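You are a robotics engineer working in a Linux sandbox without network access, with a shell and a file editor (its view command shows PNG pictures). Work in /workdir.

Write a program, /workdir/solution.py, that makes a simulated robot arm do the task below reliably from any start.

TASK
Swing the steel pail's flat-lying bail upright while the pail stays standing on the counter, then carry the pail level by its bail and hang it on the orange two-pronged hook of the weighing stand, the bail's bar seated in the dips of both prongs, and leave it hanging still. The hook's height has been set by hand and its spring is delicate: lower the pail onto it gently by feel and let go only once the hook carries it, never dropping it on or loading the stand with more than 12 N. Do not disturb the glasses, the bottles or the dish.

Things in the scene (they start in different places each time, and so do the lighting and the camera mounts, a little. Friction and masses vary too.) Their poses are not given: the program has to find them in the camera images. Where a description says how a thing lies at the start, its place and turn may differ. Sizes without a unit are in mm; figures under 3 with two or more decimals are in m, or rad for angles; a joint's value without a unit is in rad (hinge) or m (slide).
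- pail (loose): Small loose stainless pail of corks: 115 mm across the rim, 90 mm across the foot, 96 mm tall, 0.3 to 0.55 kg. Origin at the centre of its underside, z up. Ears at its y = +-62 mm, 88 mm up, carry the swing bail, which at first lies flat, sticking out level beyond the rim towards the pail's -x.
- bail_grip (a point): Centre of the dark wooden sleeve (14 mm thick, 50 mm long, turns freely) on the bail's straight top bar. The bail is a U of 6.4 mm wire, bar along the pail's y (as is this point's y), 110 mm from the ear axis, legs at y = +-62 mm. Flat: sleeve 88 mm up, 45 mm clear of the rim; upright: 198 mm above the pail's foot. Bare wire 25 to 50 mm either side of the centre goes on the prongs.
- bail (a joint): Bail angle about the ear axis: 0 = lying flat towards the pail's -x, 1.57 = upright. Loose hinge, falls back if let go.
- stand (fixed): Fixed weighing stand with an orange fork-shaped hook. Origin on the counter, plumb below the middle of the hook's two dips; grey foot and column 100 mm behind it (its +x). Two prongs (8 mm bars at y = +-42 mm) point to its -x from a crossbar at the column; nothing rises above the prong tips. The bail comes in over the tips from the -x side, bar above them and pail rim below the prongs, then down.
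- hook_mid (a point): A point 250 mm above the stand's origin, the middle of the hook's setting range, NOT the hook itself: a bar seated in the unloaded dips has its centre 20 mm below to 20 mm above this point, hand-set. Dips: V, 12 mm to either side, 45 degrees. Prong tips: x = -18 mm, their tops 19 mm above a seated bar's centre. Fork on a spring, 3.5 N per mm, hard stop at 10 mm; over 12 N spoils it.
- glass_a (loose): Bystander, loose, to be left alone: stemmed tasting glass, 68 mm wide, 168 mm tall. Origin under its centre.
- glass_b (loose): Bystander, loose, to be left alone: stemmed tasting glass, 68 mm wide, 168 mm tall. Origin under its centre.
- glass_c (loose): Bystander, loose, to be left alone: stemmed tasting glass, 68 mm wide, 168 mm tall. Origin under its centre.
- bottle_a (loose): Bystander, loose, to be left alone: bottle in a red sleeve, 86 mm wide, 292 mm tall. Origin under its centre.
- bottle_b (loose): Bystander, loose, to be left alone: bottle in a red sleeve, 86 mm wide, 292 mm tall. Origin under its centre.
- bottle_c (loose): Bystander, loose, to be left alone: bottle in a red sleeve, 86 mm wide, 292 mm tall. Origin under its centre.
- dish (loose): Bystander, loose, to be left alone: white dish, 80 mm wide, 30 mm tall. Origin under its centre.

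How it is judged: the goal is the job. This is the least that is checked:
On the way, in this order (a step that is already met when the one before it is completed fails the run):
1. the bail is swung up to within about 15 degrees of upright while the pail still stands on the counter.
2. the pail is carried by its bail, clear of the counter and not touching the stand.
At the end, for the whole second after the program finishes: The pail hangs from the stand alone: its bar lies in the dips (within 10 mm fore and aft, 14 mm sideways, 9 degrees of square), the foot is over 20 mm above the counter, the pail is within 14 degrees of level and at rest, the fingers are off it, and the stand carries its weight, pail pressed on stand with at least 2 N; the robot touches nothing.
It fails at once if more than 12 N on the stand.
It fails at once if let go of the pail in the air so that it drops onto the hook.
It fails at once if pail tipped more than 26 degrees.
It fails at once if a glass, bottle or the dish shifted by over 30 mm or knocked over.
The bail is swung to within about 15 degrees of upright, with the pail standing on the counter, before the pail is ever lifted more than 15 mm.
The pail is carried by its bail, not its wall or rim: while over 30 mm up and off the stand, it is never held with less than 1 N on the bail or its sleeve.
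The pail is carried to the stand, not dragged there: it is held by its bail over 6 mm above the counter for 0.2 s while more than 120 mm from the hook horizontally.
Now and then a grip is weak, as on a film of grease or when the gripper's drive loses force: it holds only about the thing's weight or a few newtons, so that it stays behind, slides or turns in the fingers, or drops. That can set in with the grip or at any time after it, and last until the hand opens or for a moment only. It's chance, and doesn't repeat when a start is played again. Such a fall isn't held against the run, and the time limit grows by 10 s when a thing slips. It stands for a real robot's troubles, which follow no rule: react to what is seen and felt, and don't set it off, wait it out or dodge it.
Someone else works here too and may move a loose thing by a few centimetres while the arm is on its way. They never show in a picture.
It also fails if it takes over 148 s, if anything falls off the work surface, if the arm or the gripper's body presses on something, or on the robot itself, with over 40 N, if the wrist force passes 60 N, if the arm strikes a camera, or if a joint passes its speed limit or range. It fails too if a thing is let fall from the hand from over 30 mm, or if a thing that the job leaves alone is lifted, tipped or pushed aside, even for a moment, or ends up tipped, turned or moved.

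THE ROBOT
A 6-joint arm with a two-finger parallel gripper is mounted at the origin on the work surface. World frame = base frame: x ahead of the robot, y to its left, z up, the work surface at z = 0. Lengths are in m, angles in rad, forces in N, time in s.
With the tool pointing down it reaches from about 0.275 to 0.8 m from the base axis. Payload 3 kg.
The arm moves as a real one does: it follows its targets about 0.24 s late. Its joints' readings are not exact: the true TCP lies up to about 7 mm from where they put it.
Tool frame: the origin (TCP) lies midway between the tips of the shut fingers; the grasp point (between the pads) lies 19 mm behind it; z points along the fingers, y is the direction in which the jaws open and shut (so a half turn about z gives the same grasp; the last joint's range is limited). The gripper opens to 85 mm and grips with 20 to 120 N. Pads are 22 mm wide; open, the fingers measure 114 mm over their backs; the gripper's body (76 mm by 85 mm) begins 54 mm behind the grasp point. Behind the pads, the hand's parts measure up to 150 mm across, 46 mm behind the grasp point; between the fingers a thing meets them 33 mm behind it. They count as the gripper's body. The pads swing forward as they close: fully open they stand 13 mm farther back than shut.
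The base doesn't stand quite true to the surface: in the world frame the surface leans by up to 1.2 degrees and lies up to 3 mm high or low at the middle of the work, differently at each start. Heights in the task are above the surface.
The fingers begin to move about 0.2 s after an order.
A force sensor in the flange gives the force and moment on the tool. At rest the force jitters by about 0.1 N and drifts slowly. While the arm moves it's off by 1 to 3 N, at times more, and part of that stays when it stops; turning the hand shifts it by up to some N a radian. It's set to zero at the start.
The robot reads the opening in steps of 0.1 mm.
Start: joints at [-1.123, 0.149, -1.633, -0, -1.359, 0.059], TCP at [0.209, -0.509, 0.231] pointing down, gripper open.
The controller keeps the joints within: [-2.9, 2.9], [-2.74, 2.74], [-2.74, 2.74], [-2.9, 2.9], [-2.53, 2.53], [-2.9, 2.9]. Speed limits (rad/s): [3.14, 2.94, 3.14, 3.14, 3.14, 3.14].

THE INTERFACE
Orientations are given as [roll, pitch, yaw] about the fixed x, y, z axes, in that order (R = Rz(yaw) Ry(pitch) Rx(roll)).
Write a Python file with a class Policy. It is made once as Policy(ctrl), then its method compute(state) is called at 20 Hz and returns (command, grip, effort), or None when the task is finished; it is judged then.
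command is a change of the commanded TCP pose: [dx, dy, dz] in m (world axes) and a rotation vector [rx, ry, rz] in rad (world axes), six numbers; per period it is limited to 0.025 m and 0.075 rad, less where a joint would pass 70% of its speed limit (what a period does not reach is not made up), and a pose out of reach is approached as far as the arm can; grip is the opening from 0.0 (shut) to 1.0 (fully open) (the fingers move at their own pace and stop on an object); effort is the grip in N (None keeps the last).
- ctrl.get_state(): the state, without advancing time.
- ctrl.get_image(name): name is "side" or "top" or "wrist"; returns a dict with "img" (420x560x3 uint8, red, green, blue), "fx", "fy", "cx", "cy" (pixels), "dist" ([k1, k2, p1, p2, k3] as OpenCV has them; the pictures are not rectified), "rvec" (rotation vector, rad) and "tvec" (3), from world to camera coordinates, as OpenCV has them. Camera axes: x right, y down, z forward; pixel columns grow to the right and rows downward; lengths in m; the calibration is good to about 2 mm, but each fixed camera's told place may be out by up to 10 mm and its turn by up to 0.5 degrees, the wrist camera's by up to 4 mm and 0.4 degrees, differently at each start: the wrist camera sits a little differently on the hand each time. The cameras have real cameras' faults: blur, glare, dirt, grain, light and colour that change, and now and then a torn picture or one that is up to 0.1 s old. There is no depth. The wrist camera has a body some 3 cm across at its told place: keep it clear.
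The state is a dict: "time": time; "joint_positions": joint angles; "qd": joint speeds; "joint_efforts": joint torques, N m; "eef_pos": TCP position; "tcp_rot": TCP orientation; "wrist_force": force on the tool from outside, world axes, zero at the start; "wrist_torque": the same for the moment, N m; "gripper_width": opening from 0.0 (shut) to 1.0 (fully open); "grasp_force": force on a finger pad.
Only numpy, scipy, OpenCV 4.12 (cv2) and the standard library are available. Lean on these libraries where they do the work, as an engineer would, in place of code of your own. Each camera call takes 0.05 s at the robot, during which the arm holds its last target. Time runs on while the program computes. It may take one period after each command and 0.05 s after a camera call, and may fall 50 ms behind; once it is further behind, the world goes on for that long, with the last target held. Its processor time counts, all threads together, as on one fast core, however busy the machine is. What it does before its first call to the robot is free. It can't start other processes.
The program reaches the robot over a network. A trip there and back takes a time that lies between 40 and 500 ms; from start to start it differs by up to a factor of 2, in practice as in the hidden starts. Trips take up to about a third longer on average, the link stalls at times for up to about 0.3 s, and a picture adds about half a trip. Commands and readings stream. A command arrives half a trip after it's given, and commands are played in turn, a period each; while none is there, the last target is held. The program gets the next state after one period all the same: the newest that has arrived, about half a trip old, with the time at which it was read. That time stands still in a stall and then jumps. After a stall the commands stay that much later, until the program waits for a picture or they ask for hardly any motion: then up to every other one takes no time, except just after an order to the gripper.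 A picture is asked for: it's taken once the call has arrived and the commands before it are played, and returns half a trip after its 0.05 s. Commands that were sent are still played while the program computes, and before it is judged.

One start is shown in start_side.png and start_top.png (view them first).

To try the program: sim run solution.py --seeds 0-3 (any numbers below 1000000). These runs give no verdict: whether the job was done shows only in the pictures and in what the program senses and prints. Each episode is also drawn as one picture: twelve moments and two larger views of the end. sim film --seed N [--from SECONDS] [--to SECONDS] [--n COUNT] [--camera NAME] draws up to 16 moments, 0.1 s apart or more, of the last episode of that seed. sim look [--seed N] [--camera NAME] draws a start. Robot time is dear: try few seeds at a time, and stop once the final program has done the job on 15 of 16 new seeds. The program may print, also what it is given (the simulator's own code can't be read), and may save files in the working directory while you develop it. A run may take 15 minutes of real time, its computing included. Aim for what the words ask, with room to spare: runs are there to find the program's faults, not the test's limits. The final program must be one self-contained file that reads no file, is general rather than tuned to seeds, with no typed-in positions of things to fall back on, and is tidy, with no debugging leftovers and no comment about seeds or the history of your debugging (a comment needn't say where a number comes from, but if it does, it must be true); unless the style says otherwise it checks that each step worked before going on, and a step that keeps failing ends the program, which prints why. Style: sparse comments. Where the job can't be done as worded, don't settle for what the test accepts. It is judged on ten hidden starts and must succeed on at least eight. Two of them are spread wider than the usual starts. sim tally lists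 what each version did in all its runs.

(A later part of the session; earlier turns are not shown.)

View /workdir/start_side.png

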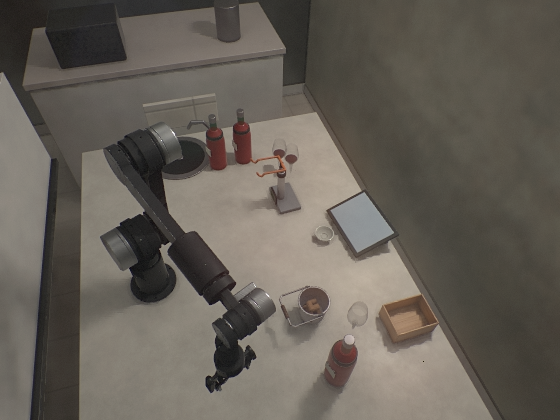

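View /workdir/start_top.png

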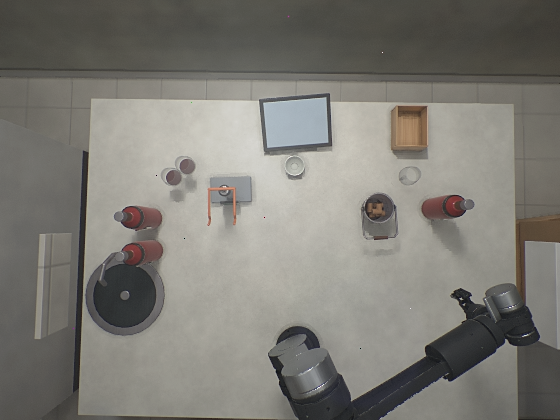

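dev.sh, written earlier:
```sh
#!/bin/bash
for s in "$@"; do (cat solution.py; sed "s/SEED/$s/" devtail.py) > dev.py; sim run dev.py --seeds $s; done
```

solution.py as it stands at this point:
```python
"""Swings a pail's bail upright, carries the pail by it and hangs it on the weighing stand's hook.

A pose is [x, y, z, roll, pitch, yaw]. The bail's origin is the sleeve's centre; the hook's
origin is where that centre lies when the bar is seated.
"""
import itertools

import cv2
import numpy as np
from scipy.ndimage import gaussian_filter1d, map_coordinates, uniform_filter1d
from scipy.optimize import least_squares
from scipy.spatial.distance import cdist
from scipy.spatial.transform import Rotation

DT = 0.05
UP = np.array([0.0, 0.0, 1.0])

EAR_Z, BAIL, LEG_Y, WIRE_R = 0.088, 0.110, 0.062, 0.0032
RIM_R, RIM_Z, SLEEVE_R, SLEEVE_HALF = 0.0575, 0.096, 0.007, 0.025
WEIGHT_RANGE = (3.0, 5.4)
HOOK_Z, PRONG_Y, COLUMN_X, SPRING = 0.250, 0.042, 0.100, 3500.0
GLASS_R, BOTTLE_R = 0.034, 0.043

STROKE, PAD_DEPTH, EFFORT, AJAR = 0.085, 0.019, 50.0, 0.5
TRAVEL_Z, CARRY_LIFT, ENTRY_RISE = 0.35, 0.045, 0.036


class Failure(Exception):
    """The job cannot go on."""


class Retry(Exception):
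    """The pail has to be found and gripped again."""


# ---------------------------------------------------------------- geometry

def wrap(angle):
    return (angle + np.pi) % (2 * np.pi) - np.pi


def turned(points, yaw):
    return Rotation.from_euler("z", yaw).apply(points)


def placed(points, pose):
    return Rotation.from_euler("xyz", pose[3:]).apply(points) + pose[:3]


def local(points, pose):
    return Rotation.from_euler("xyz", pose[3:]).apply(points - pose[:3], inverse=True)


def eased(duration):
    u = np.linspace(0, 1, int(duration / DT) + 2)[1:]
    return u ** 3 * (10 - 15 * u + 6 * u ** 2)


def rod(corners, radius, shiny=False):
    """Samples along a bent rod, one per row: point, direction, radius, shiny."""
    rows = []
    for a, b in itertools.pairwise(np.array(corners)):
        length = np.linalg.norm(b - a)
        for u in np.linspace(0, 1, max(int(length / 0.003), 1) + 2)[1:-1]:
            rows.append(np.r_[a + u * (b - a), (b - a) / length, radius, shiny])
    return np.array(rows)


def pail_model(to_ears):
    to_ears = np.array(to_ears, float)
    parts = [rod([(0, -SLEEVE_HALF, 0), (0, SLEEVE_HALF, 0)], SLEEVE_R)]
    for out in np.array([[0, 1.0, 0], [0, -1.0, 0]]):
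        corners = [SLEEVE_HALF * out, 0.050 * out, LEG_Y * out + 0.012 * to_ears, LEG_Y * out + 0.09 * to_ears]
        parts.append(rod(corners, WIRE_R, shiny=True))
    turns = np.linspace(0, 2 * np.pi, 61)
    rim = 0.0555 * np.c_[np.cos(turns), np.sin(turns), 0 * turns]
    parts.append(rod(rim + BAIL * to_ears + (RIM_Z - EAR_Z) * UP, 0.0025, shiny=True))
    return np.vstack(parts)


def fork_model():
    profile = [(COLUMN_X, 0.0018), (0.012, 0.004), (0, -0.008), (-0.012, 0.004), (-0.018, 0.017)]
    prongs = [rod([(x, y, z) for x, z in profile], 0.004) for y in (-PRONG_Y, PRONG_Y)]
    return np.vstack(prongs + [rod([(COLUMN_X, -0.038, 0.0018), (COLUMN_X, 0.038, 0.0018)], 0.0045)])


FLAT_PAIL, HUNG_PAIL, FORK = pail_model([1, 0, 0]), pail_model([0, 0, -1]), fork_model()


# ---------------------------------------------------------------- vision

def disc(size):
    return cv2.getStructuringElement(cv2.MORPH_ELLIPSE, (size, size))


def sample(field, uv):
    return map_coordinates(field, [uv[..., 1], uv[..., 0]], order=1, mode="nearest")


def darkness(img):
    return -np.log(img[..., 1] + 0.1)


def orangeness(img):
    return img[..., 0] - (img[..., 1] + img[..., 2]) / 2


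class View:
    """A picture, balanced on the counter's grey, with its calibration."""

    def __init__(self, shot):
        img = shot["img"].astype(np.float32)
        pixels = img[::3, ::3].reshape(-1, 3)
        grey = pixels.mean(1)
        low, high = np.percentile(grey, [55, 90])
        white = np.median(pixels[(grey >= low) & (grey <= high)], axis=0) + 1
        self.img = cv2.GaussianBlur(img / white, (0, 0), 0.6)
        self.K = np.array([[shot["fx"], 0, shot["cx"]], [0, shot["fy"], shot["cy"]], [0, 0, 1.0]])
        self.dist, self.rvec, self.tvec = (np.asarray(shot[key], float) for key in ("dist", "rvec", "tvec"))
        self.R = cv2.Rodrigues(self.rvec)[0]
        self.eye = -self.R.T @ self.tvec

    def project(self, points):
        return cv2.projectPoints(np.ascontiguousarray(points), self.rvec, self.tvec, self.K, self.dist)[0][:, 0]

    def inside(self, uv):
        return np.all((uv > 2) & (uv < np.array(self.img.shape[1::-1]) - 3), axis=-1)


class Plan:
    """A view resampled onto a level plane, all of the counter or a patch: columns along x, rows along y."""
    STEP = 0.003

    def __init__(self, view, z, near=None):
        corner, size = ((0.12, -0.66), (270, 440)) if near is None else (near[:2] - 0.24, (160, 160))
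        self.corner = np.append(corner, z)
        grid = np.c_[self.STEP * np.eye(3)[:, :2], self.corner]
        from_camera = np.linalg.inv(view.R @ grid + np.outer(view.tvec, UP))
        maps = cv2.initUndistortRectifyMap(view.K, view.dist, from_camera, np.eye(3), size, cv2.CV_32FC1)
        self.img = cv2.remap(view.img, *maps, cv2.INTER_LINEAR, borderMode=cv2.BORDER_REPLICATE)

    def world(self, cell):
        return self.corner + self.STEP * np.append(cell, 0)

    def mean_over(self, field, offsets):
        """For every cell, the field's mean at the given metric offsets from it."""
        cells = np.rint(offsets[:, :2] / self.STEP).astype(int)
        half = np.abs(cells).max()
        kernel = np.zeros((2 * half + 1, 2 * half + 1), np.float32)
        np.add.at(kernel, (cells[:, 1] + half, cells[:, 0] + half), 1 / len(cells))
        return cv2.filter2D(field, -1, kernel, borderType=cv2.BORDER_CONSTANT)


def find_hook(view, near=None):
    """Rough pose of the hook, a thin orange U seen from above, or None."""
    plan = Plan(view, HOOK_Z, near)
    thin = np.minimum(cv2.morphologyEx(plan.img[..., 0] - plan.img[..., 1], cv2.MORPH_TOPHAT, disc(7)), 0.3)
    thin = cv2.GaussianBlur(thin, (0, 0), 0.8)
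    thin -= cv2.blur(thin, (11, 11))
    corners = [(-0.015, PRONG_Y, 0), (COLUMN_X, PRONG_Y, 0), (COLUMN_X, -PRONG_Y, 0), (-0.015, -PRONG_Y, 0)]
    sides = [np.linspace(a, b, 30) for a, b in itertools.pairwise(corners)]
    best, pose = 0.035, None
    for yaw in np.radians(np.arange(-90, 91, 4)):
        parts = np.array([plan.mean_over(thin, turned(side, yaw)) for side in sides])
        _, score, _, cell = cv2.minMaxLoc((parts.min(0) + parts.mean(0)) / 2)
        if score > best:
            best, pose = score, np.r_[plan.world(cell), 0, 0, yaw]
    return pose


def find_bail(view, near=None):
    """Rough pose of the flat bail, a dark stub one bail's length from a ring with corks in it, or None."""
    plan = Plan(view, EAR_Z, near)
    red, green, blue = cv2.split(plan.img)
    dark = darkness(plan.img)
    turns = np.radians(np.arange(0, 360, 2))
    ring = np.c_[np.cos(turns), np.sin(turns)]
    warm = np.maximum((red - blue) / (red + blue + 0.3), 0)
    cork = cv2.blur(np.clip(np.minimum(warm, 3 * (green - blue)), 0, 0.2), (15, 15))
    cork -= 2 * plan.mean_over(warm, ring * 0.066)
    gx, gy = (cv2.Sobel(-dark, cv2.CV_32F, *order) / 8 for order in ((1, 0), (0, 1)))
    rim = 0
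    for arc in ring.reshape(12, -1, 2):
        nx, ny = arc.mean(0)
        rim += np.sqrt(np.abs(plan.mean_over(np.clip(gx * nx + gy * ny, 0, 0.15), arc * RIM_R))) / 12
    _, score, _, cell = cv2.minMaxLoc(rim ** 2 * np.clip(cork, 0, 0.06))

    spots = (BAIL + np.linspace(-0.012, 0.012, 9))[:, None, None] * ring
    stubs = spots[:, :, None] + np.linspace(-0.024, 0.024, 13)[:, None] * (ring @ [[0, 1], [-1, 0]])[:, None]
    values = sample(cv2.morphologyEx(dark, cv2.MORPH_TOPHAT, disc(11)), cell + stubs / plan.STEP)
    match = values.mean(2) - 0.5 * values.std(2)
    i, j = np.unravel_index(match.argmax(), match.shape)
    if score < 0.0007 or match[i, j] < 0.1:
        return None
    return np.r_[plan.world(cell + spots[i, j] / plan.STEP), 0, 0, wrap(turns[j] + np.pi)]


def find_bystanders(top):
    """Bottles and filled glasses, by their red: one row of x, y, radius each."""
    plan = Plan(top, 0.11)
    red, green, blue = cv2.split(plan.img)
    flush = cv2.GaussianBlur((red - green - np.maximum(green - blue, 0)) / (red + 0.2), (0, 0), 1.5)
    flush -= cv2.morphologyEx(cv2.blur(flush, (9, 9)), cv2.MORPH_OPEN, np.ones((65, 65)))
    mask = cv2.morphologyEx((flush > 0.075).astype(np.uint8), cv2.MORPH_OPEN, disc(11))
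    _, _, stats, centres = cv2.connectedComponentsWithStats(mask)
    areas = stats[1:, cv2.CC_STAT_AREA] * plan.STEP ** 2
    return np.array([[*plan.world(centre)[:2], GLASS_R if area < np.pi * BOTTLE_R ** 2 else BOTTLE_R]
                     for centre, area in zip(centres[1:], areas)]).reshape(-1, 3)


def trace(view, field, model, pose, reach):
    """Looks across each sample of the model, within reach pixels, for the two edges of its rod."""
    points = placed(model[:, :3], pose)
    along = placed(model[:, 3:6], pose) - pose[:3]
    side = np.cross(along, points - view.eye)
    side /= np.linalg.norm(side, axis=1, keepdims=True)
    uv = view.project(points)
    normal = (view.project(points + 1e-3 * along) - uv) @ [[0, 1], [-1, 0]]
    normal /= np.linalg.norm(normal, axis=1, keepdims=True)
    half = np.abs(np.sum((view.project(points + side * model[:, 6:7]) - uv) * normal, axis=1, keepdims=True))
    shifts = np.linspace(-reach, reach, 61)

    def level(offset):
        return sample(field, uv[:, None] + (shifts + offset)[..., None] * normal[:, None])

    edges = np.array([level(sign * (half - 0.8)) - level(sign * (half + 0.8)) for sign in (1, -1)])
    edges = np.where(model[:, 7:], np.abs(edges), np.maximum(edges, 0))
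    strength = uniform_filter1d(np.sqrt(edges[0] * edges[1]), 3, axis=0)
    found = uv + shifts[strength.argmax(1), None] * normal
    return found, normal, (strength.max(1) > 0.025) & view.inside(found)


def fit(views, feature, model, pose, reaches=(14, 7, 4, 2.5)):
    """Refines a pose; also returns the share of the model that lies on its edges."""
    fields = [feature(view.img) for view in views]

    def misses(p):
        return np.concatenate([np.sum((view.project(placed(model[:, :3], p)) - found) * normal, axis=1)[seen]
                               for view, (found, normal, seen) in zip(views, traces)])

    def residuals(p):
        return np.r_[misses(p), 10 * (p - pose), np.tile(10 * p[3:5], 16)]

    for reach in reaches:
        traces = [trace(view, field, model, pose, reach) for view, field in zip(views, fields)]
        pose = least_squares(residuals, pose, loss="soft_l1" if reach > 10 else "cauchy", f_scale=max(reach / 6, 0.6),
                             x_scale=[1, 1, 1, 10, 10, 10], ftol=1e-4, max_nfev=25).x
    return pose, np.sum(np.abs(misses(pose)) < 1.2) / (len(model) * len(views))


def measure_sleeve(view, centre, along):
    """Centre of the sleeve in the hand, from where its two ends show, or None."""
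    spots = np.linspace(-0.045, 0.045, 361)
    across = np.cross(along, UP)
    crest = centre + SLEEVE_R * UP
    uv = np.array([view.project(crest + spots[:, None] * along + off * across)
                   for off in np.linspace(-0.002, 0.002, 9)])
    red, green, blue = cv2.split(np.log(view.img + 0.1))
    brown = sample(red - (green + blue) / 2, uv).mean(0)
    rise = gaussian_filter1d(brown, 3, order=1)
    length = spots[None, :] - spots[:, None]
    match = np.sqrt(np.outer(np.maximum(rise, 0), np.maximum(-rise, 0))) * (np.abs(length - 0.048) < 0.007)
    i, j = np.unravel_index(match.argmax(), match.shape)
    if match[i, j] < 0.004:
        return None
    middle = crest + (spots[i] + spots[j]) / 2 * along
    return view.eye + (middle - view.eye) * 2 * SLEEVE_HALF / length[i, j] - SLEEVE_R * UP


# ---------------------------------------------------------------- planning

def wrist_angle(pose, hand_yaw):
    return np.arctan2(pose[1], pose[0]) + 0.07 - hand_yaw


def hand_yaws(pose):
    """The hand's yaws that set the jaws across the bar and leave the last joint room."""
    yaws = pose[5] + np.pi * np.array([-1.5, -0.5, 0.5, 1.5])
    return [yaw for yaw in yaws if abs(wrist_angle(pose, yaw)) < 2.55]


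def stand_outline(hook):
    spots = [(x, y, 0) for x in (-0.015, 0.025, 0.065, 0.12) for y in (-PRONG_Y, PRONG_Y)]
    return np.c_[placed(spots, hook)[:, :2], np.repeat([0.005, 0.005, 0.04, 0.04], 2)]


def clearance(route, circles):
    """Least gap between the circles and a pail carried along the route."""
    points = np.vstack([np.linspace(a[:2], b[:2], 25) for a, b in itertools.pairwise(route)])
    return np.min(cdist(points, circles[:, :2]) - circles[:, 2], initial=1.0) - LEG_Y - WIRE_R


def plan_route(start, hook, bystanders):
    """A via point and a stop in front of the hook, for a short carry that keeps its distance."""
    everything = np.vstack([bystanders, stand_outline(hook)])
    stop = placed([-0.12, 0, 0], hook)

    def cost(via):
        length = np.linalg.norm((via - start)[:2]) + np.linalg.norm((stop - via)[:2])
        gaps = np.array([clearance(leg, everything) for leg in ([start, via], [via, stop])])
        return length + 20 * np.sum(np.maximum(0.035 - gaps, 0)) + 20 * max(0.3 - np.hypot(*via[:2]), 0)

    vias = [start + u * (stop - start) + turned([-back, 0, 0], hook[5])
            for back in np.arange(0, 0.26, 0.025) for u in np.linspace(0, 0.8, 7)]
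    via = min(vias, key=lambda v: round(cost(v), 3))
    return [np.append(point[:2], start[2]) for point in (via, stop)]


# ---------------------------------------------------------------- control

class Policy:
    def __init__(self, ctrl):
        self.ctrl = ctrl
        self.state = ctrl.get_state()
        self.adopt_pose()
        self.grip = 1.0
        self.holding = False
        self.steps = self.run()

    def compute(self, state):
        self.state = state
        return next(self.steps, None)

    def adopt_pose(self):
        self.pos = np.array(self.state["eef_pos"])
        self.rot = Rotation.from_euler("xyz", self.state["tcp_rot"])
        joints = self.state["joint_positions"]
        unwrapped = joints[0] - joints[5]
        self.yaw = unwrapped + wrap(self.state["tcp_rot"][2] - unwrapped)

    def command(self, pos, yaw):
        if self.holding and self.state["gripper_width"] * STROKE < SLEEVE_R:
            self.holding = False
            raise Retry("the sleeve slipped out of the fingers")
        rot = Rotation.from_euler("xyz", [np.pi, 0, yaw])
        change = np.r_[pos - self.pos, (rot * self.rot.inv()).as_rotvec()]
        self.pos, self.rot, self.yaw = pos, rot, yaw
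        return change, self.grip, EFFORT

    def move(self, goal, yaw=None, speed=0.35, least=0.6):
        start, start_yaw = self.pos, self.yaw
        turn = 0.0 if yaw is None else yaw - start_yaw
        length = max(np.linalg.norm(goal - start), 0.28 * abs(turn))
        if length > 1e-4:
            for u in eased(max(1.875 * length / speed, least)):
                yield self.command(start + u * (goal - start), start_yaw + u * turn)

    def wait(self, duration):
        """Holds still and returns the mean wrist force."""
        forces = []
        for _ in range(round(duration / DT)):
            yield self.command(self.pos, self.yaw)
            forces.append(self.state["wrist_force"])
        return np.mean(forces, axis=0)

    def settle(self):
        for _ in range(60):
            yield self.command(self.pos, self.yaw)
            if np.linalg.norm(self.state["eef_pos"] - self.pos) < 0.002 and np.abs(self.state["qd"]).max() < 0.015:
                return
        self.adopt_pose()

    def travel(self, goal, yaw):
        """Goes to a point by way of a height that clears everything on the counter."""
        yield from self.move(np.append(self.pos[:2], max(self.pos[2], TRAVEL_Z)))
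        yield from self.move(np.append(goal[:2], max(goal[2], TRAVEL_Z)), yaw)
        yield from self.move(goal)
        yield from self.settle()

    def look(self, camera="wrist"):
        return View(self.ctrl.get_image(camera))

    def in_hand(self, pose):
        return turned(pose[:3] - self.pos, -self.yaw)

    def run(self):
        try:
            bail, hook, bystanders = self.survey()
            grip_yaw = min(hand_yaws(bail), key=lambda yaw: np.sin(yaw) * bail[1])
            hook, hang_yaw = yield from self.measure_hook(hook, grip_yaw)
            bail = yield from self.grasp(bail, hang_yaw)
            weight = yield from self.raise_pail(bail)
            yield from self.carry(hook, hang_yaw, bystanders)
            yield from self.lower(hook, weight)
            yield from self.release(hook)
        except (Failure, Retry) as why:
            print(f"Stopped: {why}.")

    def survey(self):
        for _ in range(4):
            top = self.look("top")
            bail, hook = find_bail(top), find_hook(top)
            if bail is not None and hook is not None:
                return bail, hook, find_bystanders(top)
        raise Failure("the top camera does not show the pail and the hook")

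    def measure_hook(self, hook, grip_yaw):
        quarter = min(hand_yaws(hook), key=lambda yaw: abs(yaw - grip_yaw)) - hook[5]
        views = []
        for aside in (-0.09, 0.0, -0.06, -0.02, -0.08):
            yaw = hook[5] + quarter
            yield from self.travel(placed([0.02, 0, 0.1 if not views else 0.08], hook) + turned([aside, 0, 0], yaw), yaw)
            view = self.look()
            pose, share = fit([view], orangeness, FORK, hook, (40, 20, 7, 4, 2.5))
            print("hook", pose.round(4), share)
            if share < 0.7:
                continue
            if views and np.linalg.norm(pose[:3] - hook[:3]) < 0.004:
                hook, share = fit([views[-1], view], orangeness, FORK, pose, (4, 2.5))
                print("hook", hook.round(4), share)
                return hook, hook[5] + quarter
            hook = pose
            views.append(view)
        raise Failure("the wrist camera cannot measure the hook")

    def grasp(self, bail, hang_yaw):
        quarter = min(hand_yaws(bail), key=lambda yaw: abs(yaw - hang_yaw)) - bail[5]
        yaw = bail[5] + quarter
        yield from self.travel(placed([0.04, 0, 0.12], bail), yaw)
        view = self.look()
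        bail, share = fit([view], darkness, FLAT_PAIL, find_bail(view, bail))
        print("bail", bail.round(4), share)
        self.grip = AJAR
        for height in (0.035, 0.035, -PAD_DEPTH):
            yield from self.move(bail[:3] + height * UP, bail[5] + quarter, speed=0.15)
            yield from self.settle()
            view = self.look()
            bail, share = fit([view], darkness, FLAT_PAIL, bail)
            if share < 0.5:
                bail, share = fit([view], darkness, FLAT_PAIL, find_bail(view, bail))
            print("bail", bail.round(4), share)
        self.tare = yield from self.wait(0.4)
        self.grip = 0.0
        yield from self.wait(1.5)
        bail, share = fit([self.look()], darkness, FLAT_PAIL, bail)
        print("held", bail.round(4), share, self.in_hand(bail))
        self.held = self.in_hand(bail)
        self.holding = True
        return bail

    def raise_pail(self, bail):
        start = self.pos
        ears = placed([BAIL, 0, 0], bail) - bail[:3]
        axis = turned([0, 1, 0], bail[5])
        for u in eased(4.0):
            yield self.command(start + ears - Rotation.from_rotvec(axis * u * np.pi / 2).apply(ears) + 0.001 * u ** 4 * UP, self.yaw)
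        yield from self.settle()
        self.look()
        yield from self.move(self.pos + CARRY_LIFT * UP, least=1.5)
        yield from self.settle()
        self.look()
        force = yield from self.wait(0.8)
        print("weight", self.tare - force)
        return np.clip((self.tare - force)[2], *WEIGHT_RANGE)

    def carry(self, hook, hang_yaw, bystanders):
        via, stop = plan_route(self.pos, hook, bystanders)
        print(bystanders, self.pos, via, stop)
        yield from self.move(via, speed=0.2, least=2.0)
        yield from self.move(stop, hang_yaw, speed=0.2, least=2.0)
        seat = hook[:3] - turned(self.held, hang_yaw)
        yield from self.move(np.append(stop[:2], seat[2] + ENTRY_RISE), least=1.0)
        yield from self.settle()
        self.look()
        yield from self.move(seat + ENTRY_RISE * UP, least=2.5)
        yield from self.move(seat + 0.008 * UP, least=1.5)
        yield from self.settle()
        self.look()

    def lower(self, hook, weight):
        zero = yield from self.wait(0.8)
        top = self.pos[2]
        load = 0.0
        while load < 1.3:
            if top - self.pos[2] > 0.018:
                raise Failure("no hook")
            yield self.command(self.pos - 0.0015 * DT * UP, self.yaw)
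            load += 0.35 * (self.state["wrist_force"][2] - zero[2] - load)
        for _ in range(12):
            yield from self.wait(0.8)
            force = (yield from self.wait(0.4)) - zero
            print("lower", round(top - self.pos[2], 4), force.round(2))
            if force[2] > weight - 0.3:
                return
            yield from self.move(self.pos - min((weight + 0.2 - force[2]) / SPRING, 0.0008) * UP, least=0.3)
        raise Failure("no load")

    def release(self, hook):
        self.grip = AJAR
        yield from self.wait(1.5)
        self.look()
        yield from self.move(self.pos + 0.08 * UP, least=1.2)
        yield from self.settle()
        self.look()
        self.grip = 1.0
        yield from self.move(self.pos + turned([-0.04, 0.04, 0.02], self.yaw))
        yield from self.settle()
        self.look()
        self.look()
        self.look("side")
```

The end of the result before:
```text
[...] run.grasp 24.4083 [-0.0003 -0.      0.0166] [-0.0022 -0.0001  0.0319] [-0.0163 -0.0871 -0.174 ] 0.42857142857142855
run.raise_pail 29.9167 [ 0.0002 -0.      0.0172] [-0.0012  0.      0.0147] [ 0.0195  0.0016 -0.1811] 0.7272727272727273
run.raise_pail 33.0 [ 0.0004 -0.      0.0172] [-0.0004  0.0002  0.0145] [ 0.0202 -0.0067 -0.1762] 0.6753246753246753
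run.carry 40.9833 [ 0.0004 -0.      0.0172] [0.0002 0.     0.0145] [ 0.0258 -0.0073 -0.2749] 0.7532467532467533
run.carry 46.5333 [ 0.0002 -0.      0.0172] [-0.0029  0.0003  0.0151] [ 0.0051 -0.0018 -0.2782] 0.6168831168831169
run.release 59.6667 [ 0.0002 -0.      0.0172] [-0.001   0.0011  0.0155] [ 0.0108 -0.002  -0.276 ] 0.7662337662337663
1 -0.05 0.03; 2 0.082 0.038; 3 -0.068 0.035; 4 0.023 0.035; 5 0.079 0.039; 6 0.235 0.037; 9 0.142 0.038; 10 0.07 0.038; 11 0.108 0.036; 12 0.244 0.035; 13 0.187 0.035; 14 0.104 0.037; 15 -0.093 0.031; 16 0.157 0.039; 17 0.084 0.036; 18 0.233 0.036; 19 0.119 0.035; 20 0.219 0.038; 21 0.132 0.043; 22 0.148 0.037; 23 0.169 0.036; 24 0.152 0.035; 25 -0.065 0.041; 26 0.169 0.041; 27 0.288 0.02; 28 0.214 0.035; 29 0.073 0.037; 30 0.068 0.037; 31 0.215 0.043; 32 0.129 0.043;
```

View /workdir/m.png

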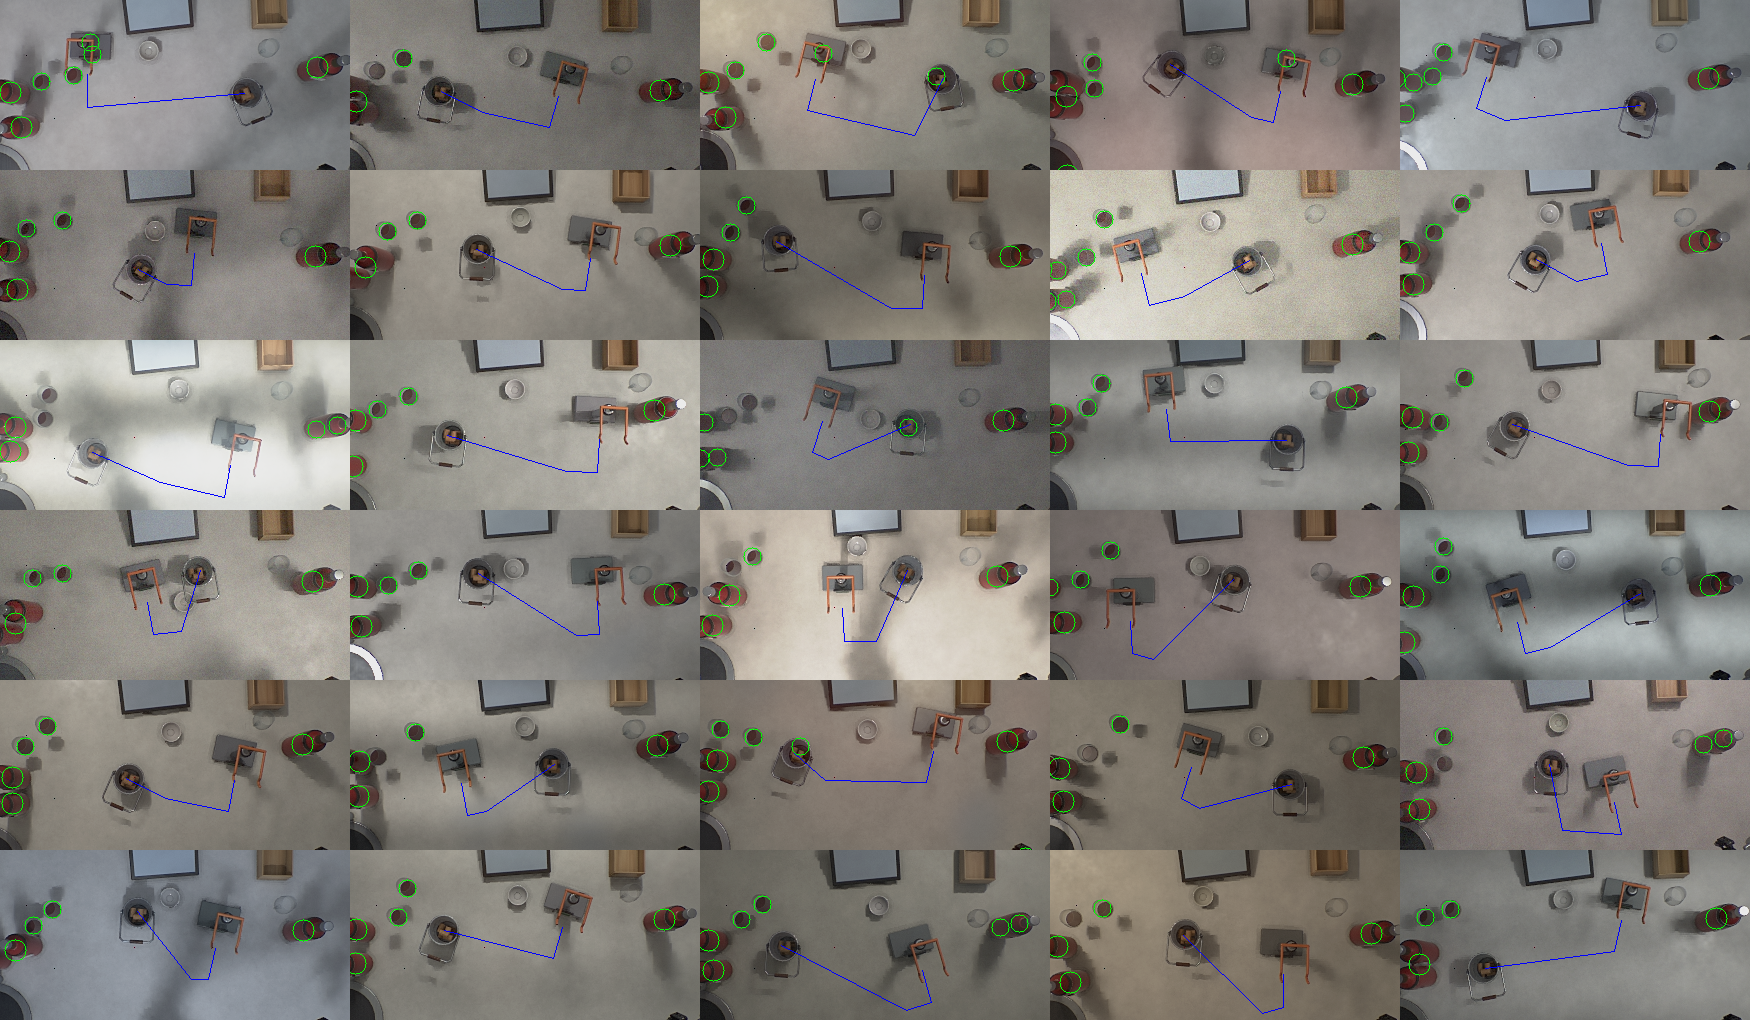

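```bash
cd /workdir; python3 - <<'E'
s=open('solution.py').read()
a=s.index("    def in_hand(self")
s=s[:a]+'''    def run(self):
        try:
            bail, self.hook, self.bystanders = self.survey()
            camera_inward = min(hand_yaws(bail), key=lambda yaw: np.sin(yaw) * bail[1])
            yield from self.measure_hook(camera_inward)
            for _ in range(4):
                try:
                    bail = yield from self.grasp(bail)
                    yield from self.raise_pail(bail)
                    yield from self.carry()
                    yield from self.lower()
                except Retry as why:
                    print(f"Setback: {why}.")
                    yield from self.settle()
                bail = self.likely_bail(bail)
                yield from self.release()
                if (yield from self.hangs_still()):
                    print("The pail hangs still in both dips.")
                    return
            raise Failure("the pail is not on the hook after four tries")
        except Failure as why:
            print(f"Stopped: {why}.")

    def survey(self):
        for _ in range(4):
            top = self.look("top")
            bails, hook = find_bails(top), find_hook(top)
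            if bails and hook is not None:
                found = find_bystanders(top)
                own = np.array([placed([BAIL, 0, 0], bails[0]), placed([COLUMN_X, 0, 0], hook)])
                return bails[0], hook, found[cdist(found[:, :2], own[:, :2]).min(1) > 0.075]
        raise Failure("the top camera does not show the pail and the hook")

    def measure_hook(self, grip_yaw):
        """Measures the hook until two views agree, with the hand turned as it will be for hanging."""
        hook = self.hook
        quarter = min(hand_yaws(hook), key=lambda yaw: abs(yaw - grip_yaw)) - hook[5]
        earlier = None
        for aside in (-0.09, 0.0, -0.06, -0.02, -0.08, -0.01):
            yaw = hook[5] + quarter
            yield from self.travel(placed([0.02, 0, 0.1], hook) + turned([aside, 0, 0], yaw), yaw)
            view = self.look()
            pose, share = fit([view], orangeness, FORK, hook, (40, 20, 7, 4, 2.5))
            if share < 0.7 and (rough := find_hook(view, hook)) is not None:
                pose, share = fit([view], orangeness, FORK, rough)
            if share < 0.7:
                continue
            if earlier is not None and np.linalg.norm(pose[:3] - hook[:3]) < 0.004:
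                self.hook, _ = fit([earlier, view], orangeness, FORK, pose, (4, 2.5))
                self.hang_yaw = self.hook[5] + quarter
                if all(blocks_hook(found, self.hook) for found in (self.bystanders, find_bystanders(view, hook))):
                    raise Failure("a glass or bottle stands where the pail has to go, and must not be moved")
                return
            hook, earlier = pose, view
        raise Failure("the wrist camera cannot measure the hook")

    def measure_bail(self, expected):
        view = self.look()
        fits = [fit([view], darkness, FLAT_PAIL, start) for start in [expected] + find_bails(view, expected)]
        pose, share = max(fits, key=lambda result: result[1])
        return pose if share > 0.68 and np.abs(pose[3:5]).max() < 0.08 and abs(pose[2] - EAR_Z) < 0.025 else None

    def grip_yaw(self, bail):
        return min(hand_yaws(bail), key=lambda yaw: abs(yaw - self.yaw))

    def locate_bail(self, expected):
        for height in (0.13, 0.2, 0.3, 0.24):
            yaw = self.grip_yaw(expected)
            yield from self.travel(placed([0.04, 0, height], expected) + turned([-0.02, 0, 0], yaw), yaw)
            if (bail := self.measure_bail(expected)) is not None:
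                return bail
        raise Failure("the wrist camera finds no standing pail with its bail flat")

    def grasp(self, expected):
        """Grips the sleeve, looking again at each stage since the pail may be moved meanwhile."""
        bail = yield from self.locate_bail(expected)
        for _ in range(6):
            if clearance([bail, placed([BAIL, 0, 0], bail)], stand_outline(self.hook)[:4]) < -0.01:
                raise Failure("the pail is too far under the hook to raise its bail")
            self.grip, yaw = AJAR, self.grip_yaw(bail)
            hover = bail[:3] + turned([-0.025, 0, 0.04], yaw)
            yield from (self.travel if abs(yaw - self.yaw) > 1 else self.reach)(hover, yaw)
            if (seen := self.measure_bail(bail)) is None:
                bail = yield from self.locate_bail(bail)
                continue
            shift, bail = np.linalg.norm(seen[:3] - bail[:3]), seen
            yaw = bail[5] + np.pi / 2 + np.pi * np.round((yaw - bail[5] - np.pi / 2) / np.pi)
            if shift > 0.008:
                yield from self.move(bail[:3] + 0.03 * UP, yaw)
            yield from self.reach(bail[:3] - PAD_DEPTH * UP, yaw)
            seen, share = fit([self.look()], darkness, FLAT_PAIL, bail)
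            if share > 0.4 and np.linalg.norm(seen[:2] - bail[:2]) < 0.005:
                self.tare = yield from self.wait(0.3)
                if (yield from self.close()):
                    return bail
                yield from self.open()
            yield from self.move(self.pos + 0.06 * UP)
        raise Failure("the sleeve cannot be gripped")

    def close(self):
        self.grip = 0.0
        yield from self.wait_for(lambda: self.opening() < 0.018)
        yield from self.wait(0.3)
        self.holding = SLEEVE_R < self.opening() < 0.018
        return self.holding

    def open(self):
        self.grip, self.holding = AJAR, False
        if not (yield from self.wait_for(lambda: self.opening() > 0.9 * AJAR * STROKE)):
            raise Failure("the gripper does not open")

    def update_hold(self):
        """Measures where the sleeve sits in the hand and returns how far it has slid."""
        for _ in range(3):
            centre = measure_sleeve(self.look(), self.pos + turned(self.hold, self.yaw), self.yaw)
            yield from self.wait(DT)
            if centre is not None:
                before, self.hold = self.hold, turned(centre - self.pos, -self.yaw)
                return np.linalg.norm(self.hold - before)
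        raise Failure("the sleeve does not show in the hand")

    def swing(self, bail, start, stop, duration):
        """Leads the sleeve round the ears, giving way up or down so that the pail keeps standing."""
        def sleeve(angle):
            return turned([-BAIL * np.cos(angle), 0, BAIL * np.sin(angle)], bail[5])

        push = 0.0
        for last, angle in itertools.pairwise(np.radians(np.r_[start, start + (stop - start) * eased(duration)])):
            push += 0.3 * (self.state["wrist_force"][2] - self.tare[2] - push)
            give = np.clip(0.001 * (push - np.clip(push, -1.8, 2.0)), -0.0015, 0.003) * (angle > 0.8)
            yield self.command(self.pos + sleeve(angle) - sleeve(last) + give * DT * UP, self.yaw)

    def raise_pail(self, bail):
        self.hold = PAD_DEPTH * UP
        yield from self.swing(bail, 0, 60, 2.0)
        yield from self.swing(bail, 60, 86, 2.5)
        yield from self.settle()
        yield from self.update_hold()
        standing = self.pos + turned(self.hold, self.yaw)
        yield from self.move(self.pos + turned([BAIL * np.cos(np.radians(86)), 0, 0.002], bail[5]))
        yield from self.move(self.pos + CARRY_LIFT * UP, least=1.6)
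        yield from self.settle()
        slid = yield from self.update_hold()
        self.weight = (self.tare - (yield from self.wait(0.3)))[2]
        if slid > 0.004 or self.hold[2] < 0.008 or self.weight < 1.0:
            yield from self.move(standing - turned(self.hold, self.yaw) + 0.001 * UP, least=1.6)
            yield from self.swing(bail, 86, 2, 3.0)
            raise Retry("the grip does not hold the pail firmly")

    def seat(self):
        """Where the hand is when the bar just meets the dips."""
        return self.hook[:3] - turned(self.hold, self.hang_yaw)

    def carry(self):
        via, stop = plan_route(self.pos, self.hook, self.bystanders)
        yield from self.move(via, speed=0.25, least=1.8)
        yield from self.move(stop, self.hang_yaw, speed=0.25, least=1.8)
        yield from self.move(np.append(stop[:2], self.seat()[2] + ENTRY_RISE), least=1.0)
        yield from self.settle()
        if (yield from self.update_hold()) > 0.003:
            yield from self.move(np.append(stop[:2], self.seat()[2] + ENTRY_RISE))
        yield from self.move(self.seat() + ENTRY_RISE * UP, least=2.0)
        yield from self.move(self.seat() + 0.014 * UP, least=0.9)
        yield from self.settle()
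        yield from self.update_hold()
        yield from self.move(self.seat() + 0.005 * UP, least=0.8)
        yield from self.settle()

    def lower(self):
        """Creeps down until the hook has the weight, giving way to the flanks of the dips."""
        weight = np.clip(self.weight, *WEIGHT_RANGE)
        ahead = turned([1, 0, 0], self.hook[5])
        yield from self.wait(0.3)
        zero = yield from self.wait(0.5)

        def felt(wrench):
            # In motion the moment shows a sideways push more clearly than the force does.
            return np.array([wrench[2] - zero[2], (wrench - zero)[3:] @ np.cross(ahead, UP) / LEVER])

        load = side = 0.0
        touched = False
        for _ in range(round(35 / DT)):
            if np.linalg.norm(self.pos - self.seat()) > 0.012:
                raise Failure("the hook is not felt where it was seen")
            if load > 0.8 * weight:
                yield from self.wait(0.6)
                load, side = felt((yield from self.wait(0.3)))
                if load > 0.8 * weight:
                    return
            touched = touched or load > 1.5 or abs(side) > 0.4
            sink = (0.0006 if touched else 0.0012) * np.clip(1.5 - abs(side), 0, 1)
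            give = np.clip(0.0005 * (side - np.clip(side, -0.2, 0.2)), -0.0006, 0.0006)
            yield self.command(self.pos + DT * (give * ahead - sink * UP), self.yaw)
            load, side = 0.65 * np.array([load, side]) + 0.35 * felt(self.wrench())
        raise Failure("the hook does not take the pail's weight")

    def likely_bail(self, bail):
        """Where to look first for the flat bail if the pail has left the hand here."""
        if self.pos[2] < bail[2] + BAIL:
            return bail
        yaw = self.hook[5] + wrap(2 * (self.yaw - self.hang_yaw)) / 2
        return np.r_[(self.pos - turned([BAIL, 0, 0], yaw))[:2], bail[2], 0, 0, yaw]

    def release(self):
        yield from self.open()
        yield from self.move(self.pos + 0.07 * UP, least=1.0)
        self.grip = 1.0

    def hangs_still(self):
        if np.linalg.norm(self.pos[:2] - self.hook[:2]) > 0.06:
            return False
        yield from self.travel(placed([0.04, 0, 0.1], self.hook) + turned([-0.05, 0, 0], self.hang_yaw), self.hang_yaw)
        poses = []
        for _ in range(7):
            pose, share = fit([self.look()], darkness, HUNG_PAIL, self.hook)
            seated = np.all(np.abs(local(pose[:3], self.hook)) < [0.006, 0.012, 0.008])
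            if share > 0.62 and seated and np.abs(pose[3:] - self.hook[3:]).max() < 0.12:
                poses.append(pose)
            if len(poses) >= 3 and np.ptp(poses[-3:], axis=0)[4] < 0.012:
                return True
            yield from self.wait(0.3)
        if poses:
            raise Failure("the pail is on the hook but is not seen to come to rest")
        return False
'''
a=s.index("    def wait(self");b=s.index("    def travel(self")
s=s[:a]+'''    def wait(self, duration):
        """Holds still and returns the mean force and moment."""
        readings = []
        for _ in range(round(duration / DT)):
            yield self.command(self.pos, self.yaw)
            readings.append(self.wrench())
        return np.mean(readings, axis=0)

    def wait_for(self, condition):
        for _ in range(round(3 / DT)):
            yield self.command(self.pos, self.yaw)
            if condition():
                return True
        return False

    def settle(self):
        def arrived():
            return np.linalg.norm(self.state["eef_pos"] - self.pos) < 0.002 and np.abs(self.state["qd"]).max() < 0.015

        if not (yield from self.wait_for(arrived)):
            self.adopt_pose()

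    def reach(self, goal, yaw):
        yield from self.move(goal, yaw, speed=0.15)
        yield from self.settle()

'''+s[b:]
s=s.replace('''    def command(self, pos, yaw):
        if self.holding and self.state["gripper_width"] * STROKE < SLEEVE_R:''','''    def opening(self):
        return self.state["gripper_width"] * STROKE

    def wrench(self):
        return np.r_[self.state["wrist_force"], self.state["wrist_torque"]]

    def command(self, pos, yaw):
        if self.holding and self.opening() < SLEEVE_R:''').replace('''            self.holding = False
            raise Retry("the sleeve slipped''','''            raise Retry("the sleeve slipped''').replace('''                    yield from self.settle()
                bail = self.likely''','''                    self.holding = False
                    yield from self.settle()
                bail = self.likely''')
s=s.replace("STROKE, PAD_DEPTH, EFFORT, AJAR = 0.085, 0.019, 50.0, 0.5","STROKE, PAD_DEPTH, LEVER, EFFORT, AJAR = 0.085, 0.021, 0.18, 50.0, 0.5").replace("0.35, 0.045, 0.036","0.35, 0.045, 0.040")
s=s.replace('''        self.holding = False
        self.steps''','''        self.holding = False
        self.hook = self.hang_yaw = self.bystanders = None
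        self.hold = self.tare = self.weight = None
        self.steps''')
s=s.replace('''def find_bail(view, near=None):
    """Rough pose of the flat bail, a dark stub one bail's length from a ring with corks in it, or None."""''','''def find_bails(view, near=None):
    """Rough poses for the flat bail, best first: dark stubs one bail's length from a ring with corks in it."""''')
a=s.index("    i, j = np.unravel_index(match.argmax(), match.shape)\n    if score");b=s.index("def find_bystanders")
s=s[:a]+'''    best = match.max(0)
    peaks = np.flatnonzero((best == maximum_filter1d(best, 13, mode="wrap")) & (best > 0.1) & (score > 0.0007))
    return [np.r_[plan.world(cell + spots[match[:, j].argmax(), j] / plan.STEP), 0, 0, wrap(turns[j] + np.pi)]
            for j in sorted(peaks, key=lambda j: -best[j])[:4]]


'''+s[b:]
s=s.replace("map_coordinates, uniform","map_coordinates, maximum_filter1d, uniform").replace("def find_bystanders(top):","def find_bystanders(view, near=None):").replace("Plan(top, 0.11)","Plan(view, 0.11, near)")
a=s.index("def measure_sleeve");b=s.index("    crest = centre")
s=s[:a]+'''def measure_sleeve(view, centre, hand_yaw):
    """Centre of the sleeve in the hand, from where its sides and its two ends show, or None."""
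    along, across = turned(np.eye(3)[:2], hand_yaw)
    pose, share = fit([view], darkness, BARE_SLEEVE, np.r_[centre, 0, 0, hand_yaw])
    if share > 0.5:
        centre = centre + across * (across @ (pose[:3] - centre))
    spots = np.linspace(-0.045, 0.045, 361)
'''+s[b:]
s=s.replace('''pail_model([0, 0, -1]), fork_model()
''','''pail_model([0, 0, -1]), fork_model()
HELD_BAR = np.vstack([rod([(-0.036, 0, 0), (-0.028, 0, 0)], WIRE_R, shiny=True),
                      rod([(-SLEEVE_HALF, 0, 0), (SLEEVE_HALF, 0, 0)], SLEEVE_R, shiny=True),
                      rod([(SLEEVE_HALF, 0, 0), (0.050, 0, 0)], WIRE_R, shiny=True)])
''').replace("BARE_SLEEVE","HELD_BAR")
s=s.replace('''def plan_route(''','''def blocks_hook(circles, hook):
    return clearance([placed([-0.03, 0, 0], hook), hook], circles) < -0.018


def plan_route(''')
open('solution.py','w').write(s)
E
cat >> devtail.py <<'E'
    def update_hold(s):
        r = yield from super().update_hold(); print('hold %.1f' % s.state['time'], (s.hold*1e3).round(1), round(s.state['grasp_force'])); return r
    def measure_bail(s, e):
        r = super().measure_bail(e); print('bail %.1f' % s.state['time'], None if r is None else r.round(4), _Q[-5:]); _Q.clear(); return r
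    def swing(s, b, a0, a1, d):
        z = s.pos[2]; n = len(s.log); yield from super().swing(b, a0, a1, d)
        F = np.array([l[0]['wrist_force'][2] for l in s.log[n:]]) - s.tare[2]
        print('swing give %.1f' % (1e3*(s.pos[2]-z-BAIL*(np.sin(np.radians(a1))-np.sin(np.radians(a0))))), F[::8].round(1))
    def lower(s):
        n = len(s.log); t = s.state['time']; print('hook', s.hook.round(4))
        yield from super().lower(); s.low = n
        print('lower %.1f-%.1f' % (t, s.state['time']), 'W %.1f' % s.weight, 'off', (1e3*turned(s.pos-s.seat(), -s.hook[5])).round(1))
    def hangs_still(s):
        if hasattr(s, 'low'):
            L = [l[0] for l in s.log[s.low:]]; F = np.array([l['wrist_force'] for l in L]); F = turned(F-F[6:16].mean(0), -s.hook[5])
            k = max(i for i, l in enumerate(L) if l['gripper_width'] < .17)
            print('PEAK %.1f' % np.linalg.norm(F[:k], axis=1).max(), 'at release', F[k-5:k-1].mean(0).round(1), 'after', F[k+3:k+12].mean(0).round(1))
        _Q.clear(); r = yield from super().hangs_still()
        if _Q: print('hung', _Q, (1e3*local(_P[-1][:3], s.hook)).round(1), [float(p[4].round(3)) for p in _P[-len(_Q):]])
        return r
_Q = []; _P = []; _fit = fit
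def fit(*a):
    r = _fit(*a); _Q.append(round(float(r[1]), 2)); _P.append(r[0]); return r
E
./dev.sh 3 11 1
```

```text
seed 3: ran (56.97 s, 0.95 s of it while the program computed)
  peaks (forces smoothed over 0.04 s; joint_speed as a share of its limit): {'wrist_N': 12.73, 'joint_speed': 0.28}; upsets: ['pail was moved 25 mm at 13.9 s']
  printed:
    bail 14.6 [ 0.4382 -0.2651  0.0905 -0.0339  0.0264  0.2095] [1.0, 1.0, 0.34, 0.94, 0.44]
    bail 17.4 [ 0.4381 -0.2647  0.0889  0.0028  0.0062  0.2058] [0.88, 0.31, 0.88, 0.5]
    swing give -0.0 [ 2.9  2.5  2.4 -0.8 -1.5  0.6]
    swing give 0.8 [0.6 0.1 0.2 0.8 1.5 3.1 8.3]
    hold 27.5 [ 2.1  0.  20.4] 50
    hold 30.9 [ 2.2 -0.  19.3] 49
    hold 38.6 [ 2.2  0.6 19.3] 49
    hold 42.9 [ 2.3  0.6 20.4] 49
    hook [ 0.552   0.2084  0.2361 -0.0016  0.0036 -0.2087]
    lower 44.2-48.8 W 5.3 off [-0.7  0.   3.1]
    PEAK 7.7 at release [ 4.4 -1.1  6.1] after [ 1.4 -0.6  3.4]
    hung [0.88, 0.88, 0.85] [-0.6 -2.5 -1.2] [-0.038, -0.038, -0.039]
    The pail hangs still in both dips.
seed 3 drawn, picture: /workdir/pics/film_7_3.png
1 run
seed 11: ran (55.86 s, 0.92 s of it while the program computed)
  peaks (forces smoothed over 0.04 s; joint_speed as a share of its limit): {'wrist_N': 9.09, 'joint_speed': 0.3}
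  printed:
    bail 13.6 [ 0.3532  0.3278  0.0861  0.0071  0.014  -0.4225] [1.0, 1.0, 0.95, 0.95, 0.41]
    bail 16.2 [ 0.3522  0.3288  0.0849  0.0042 -0.0009 -0.4197] [0.9, 0.36, 0.9, 0.45]
    swing give 0.0 [ 0.4  0.7 -1.  -1.3 -0.4 -1.9]
    swing give 1.6 [-2.9  1.9  0.2  0.8  1.7  5.   8.1]
    hold 25.9 [ 0.  -0.  18.1] 49
    hold 29.3 [ 0.3 -0.7 18.1] 49
    hold 36.4 [ 0.2 -0.7 18.7] 49
    hold 40.6 [ 0.9 -0.8 19.2] 49
    hook [ 0.3968 -0.2326  0.2526 -0.0153  0.0116 -0.2291]
    lower 41.9-48.2 W 3.7 off [0.5 0.  0.6]
    PEAK 5.5 at release [ 2.  -0.3  4.6] after [-0.8  0.   3.7]
    hung [0.92, 0.92, 0.93] [-0.  -1.2 -3.6] [-0.025, -0.025, -0.025]
    The pail hangs still in both dips.
seed 11 drawn, picture: /workdir/pics/film_8_11.png
1 run
seed 1: ran (12.55 s, 0.78 s of it while the program computed)
  peaks (forces smoothed over 0.04 s; joint_speed as a share of its limit): {'wrist_N': 1.35, 'joint_speed': 0.3}
  printed:
    Stopped: a glass or bottle stands where the pail has to go, and must not be moved.
seed 1 drawn, picture: /workdir/pics/film_9_1.png
1 run
```

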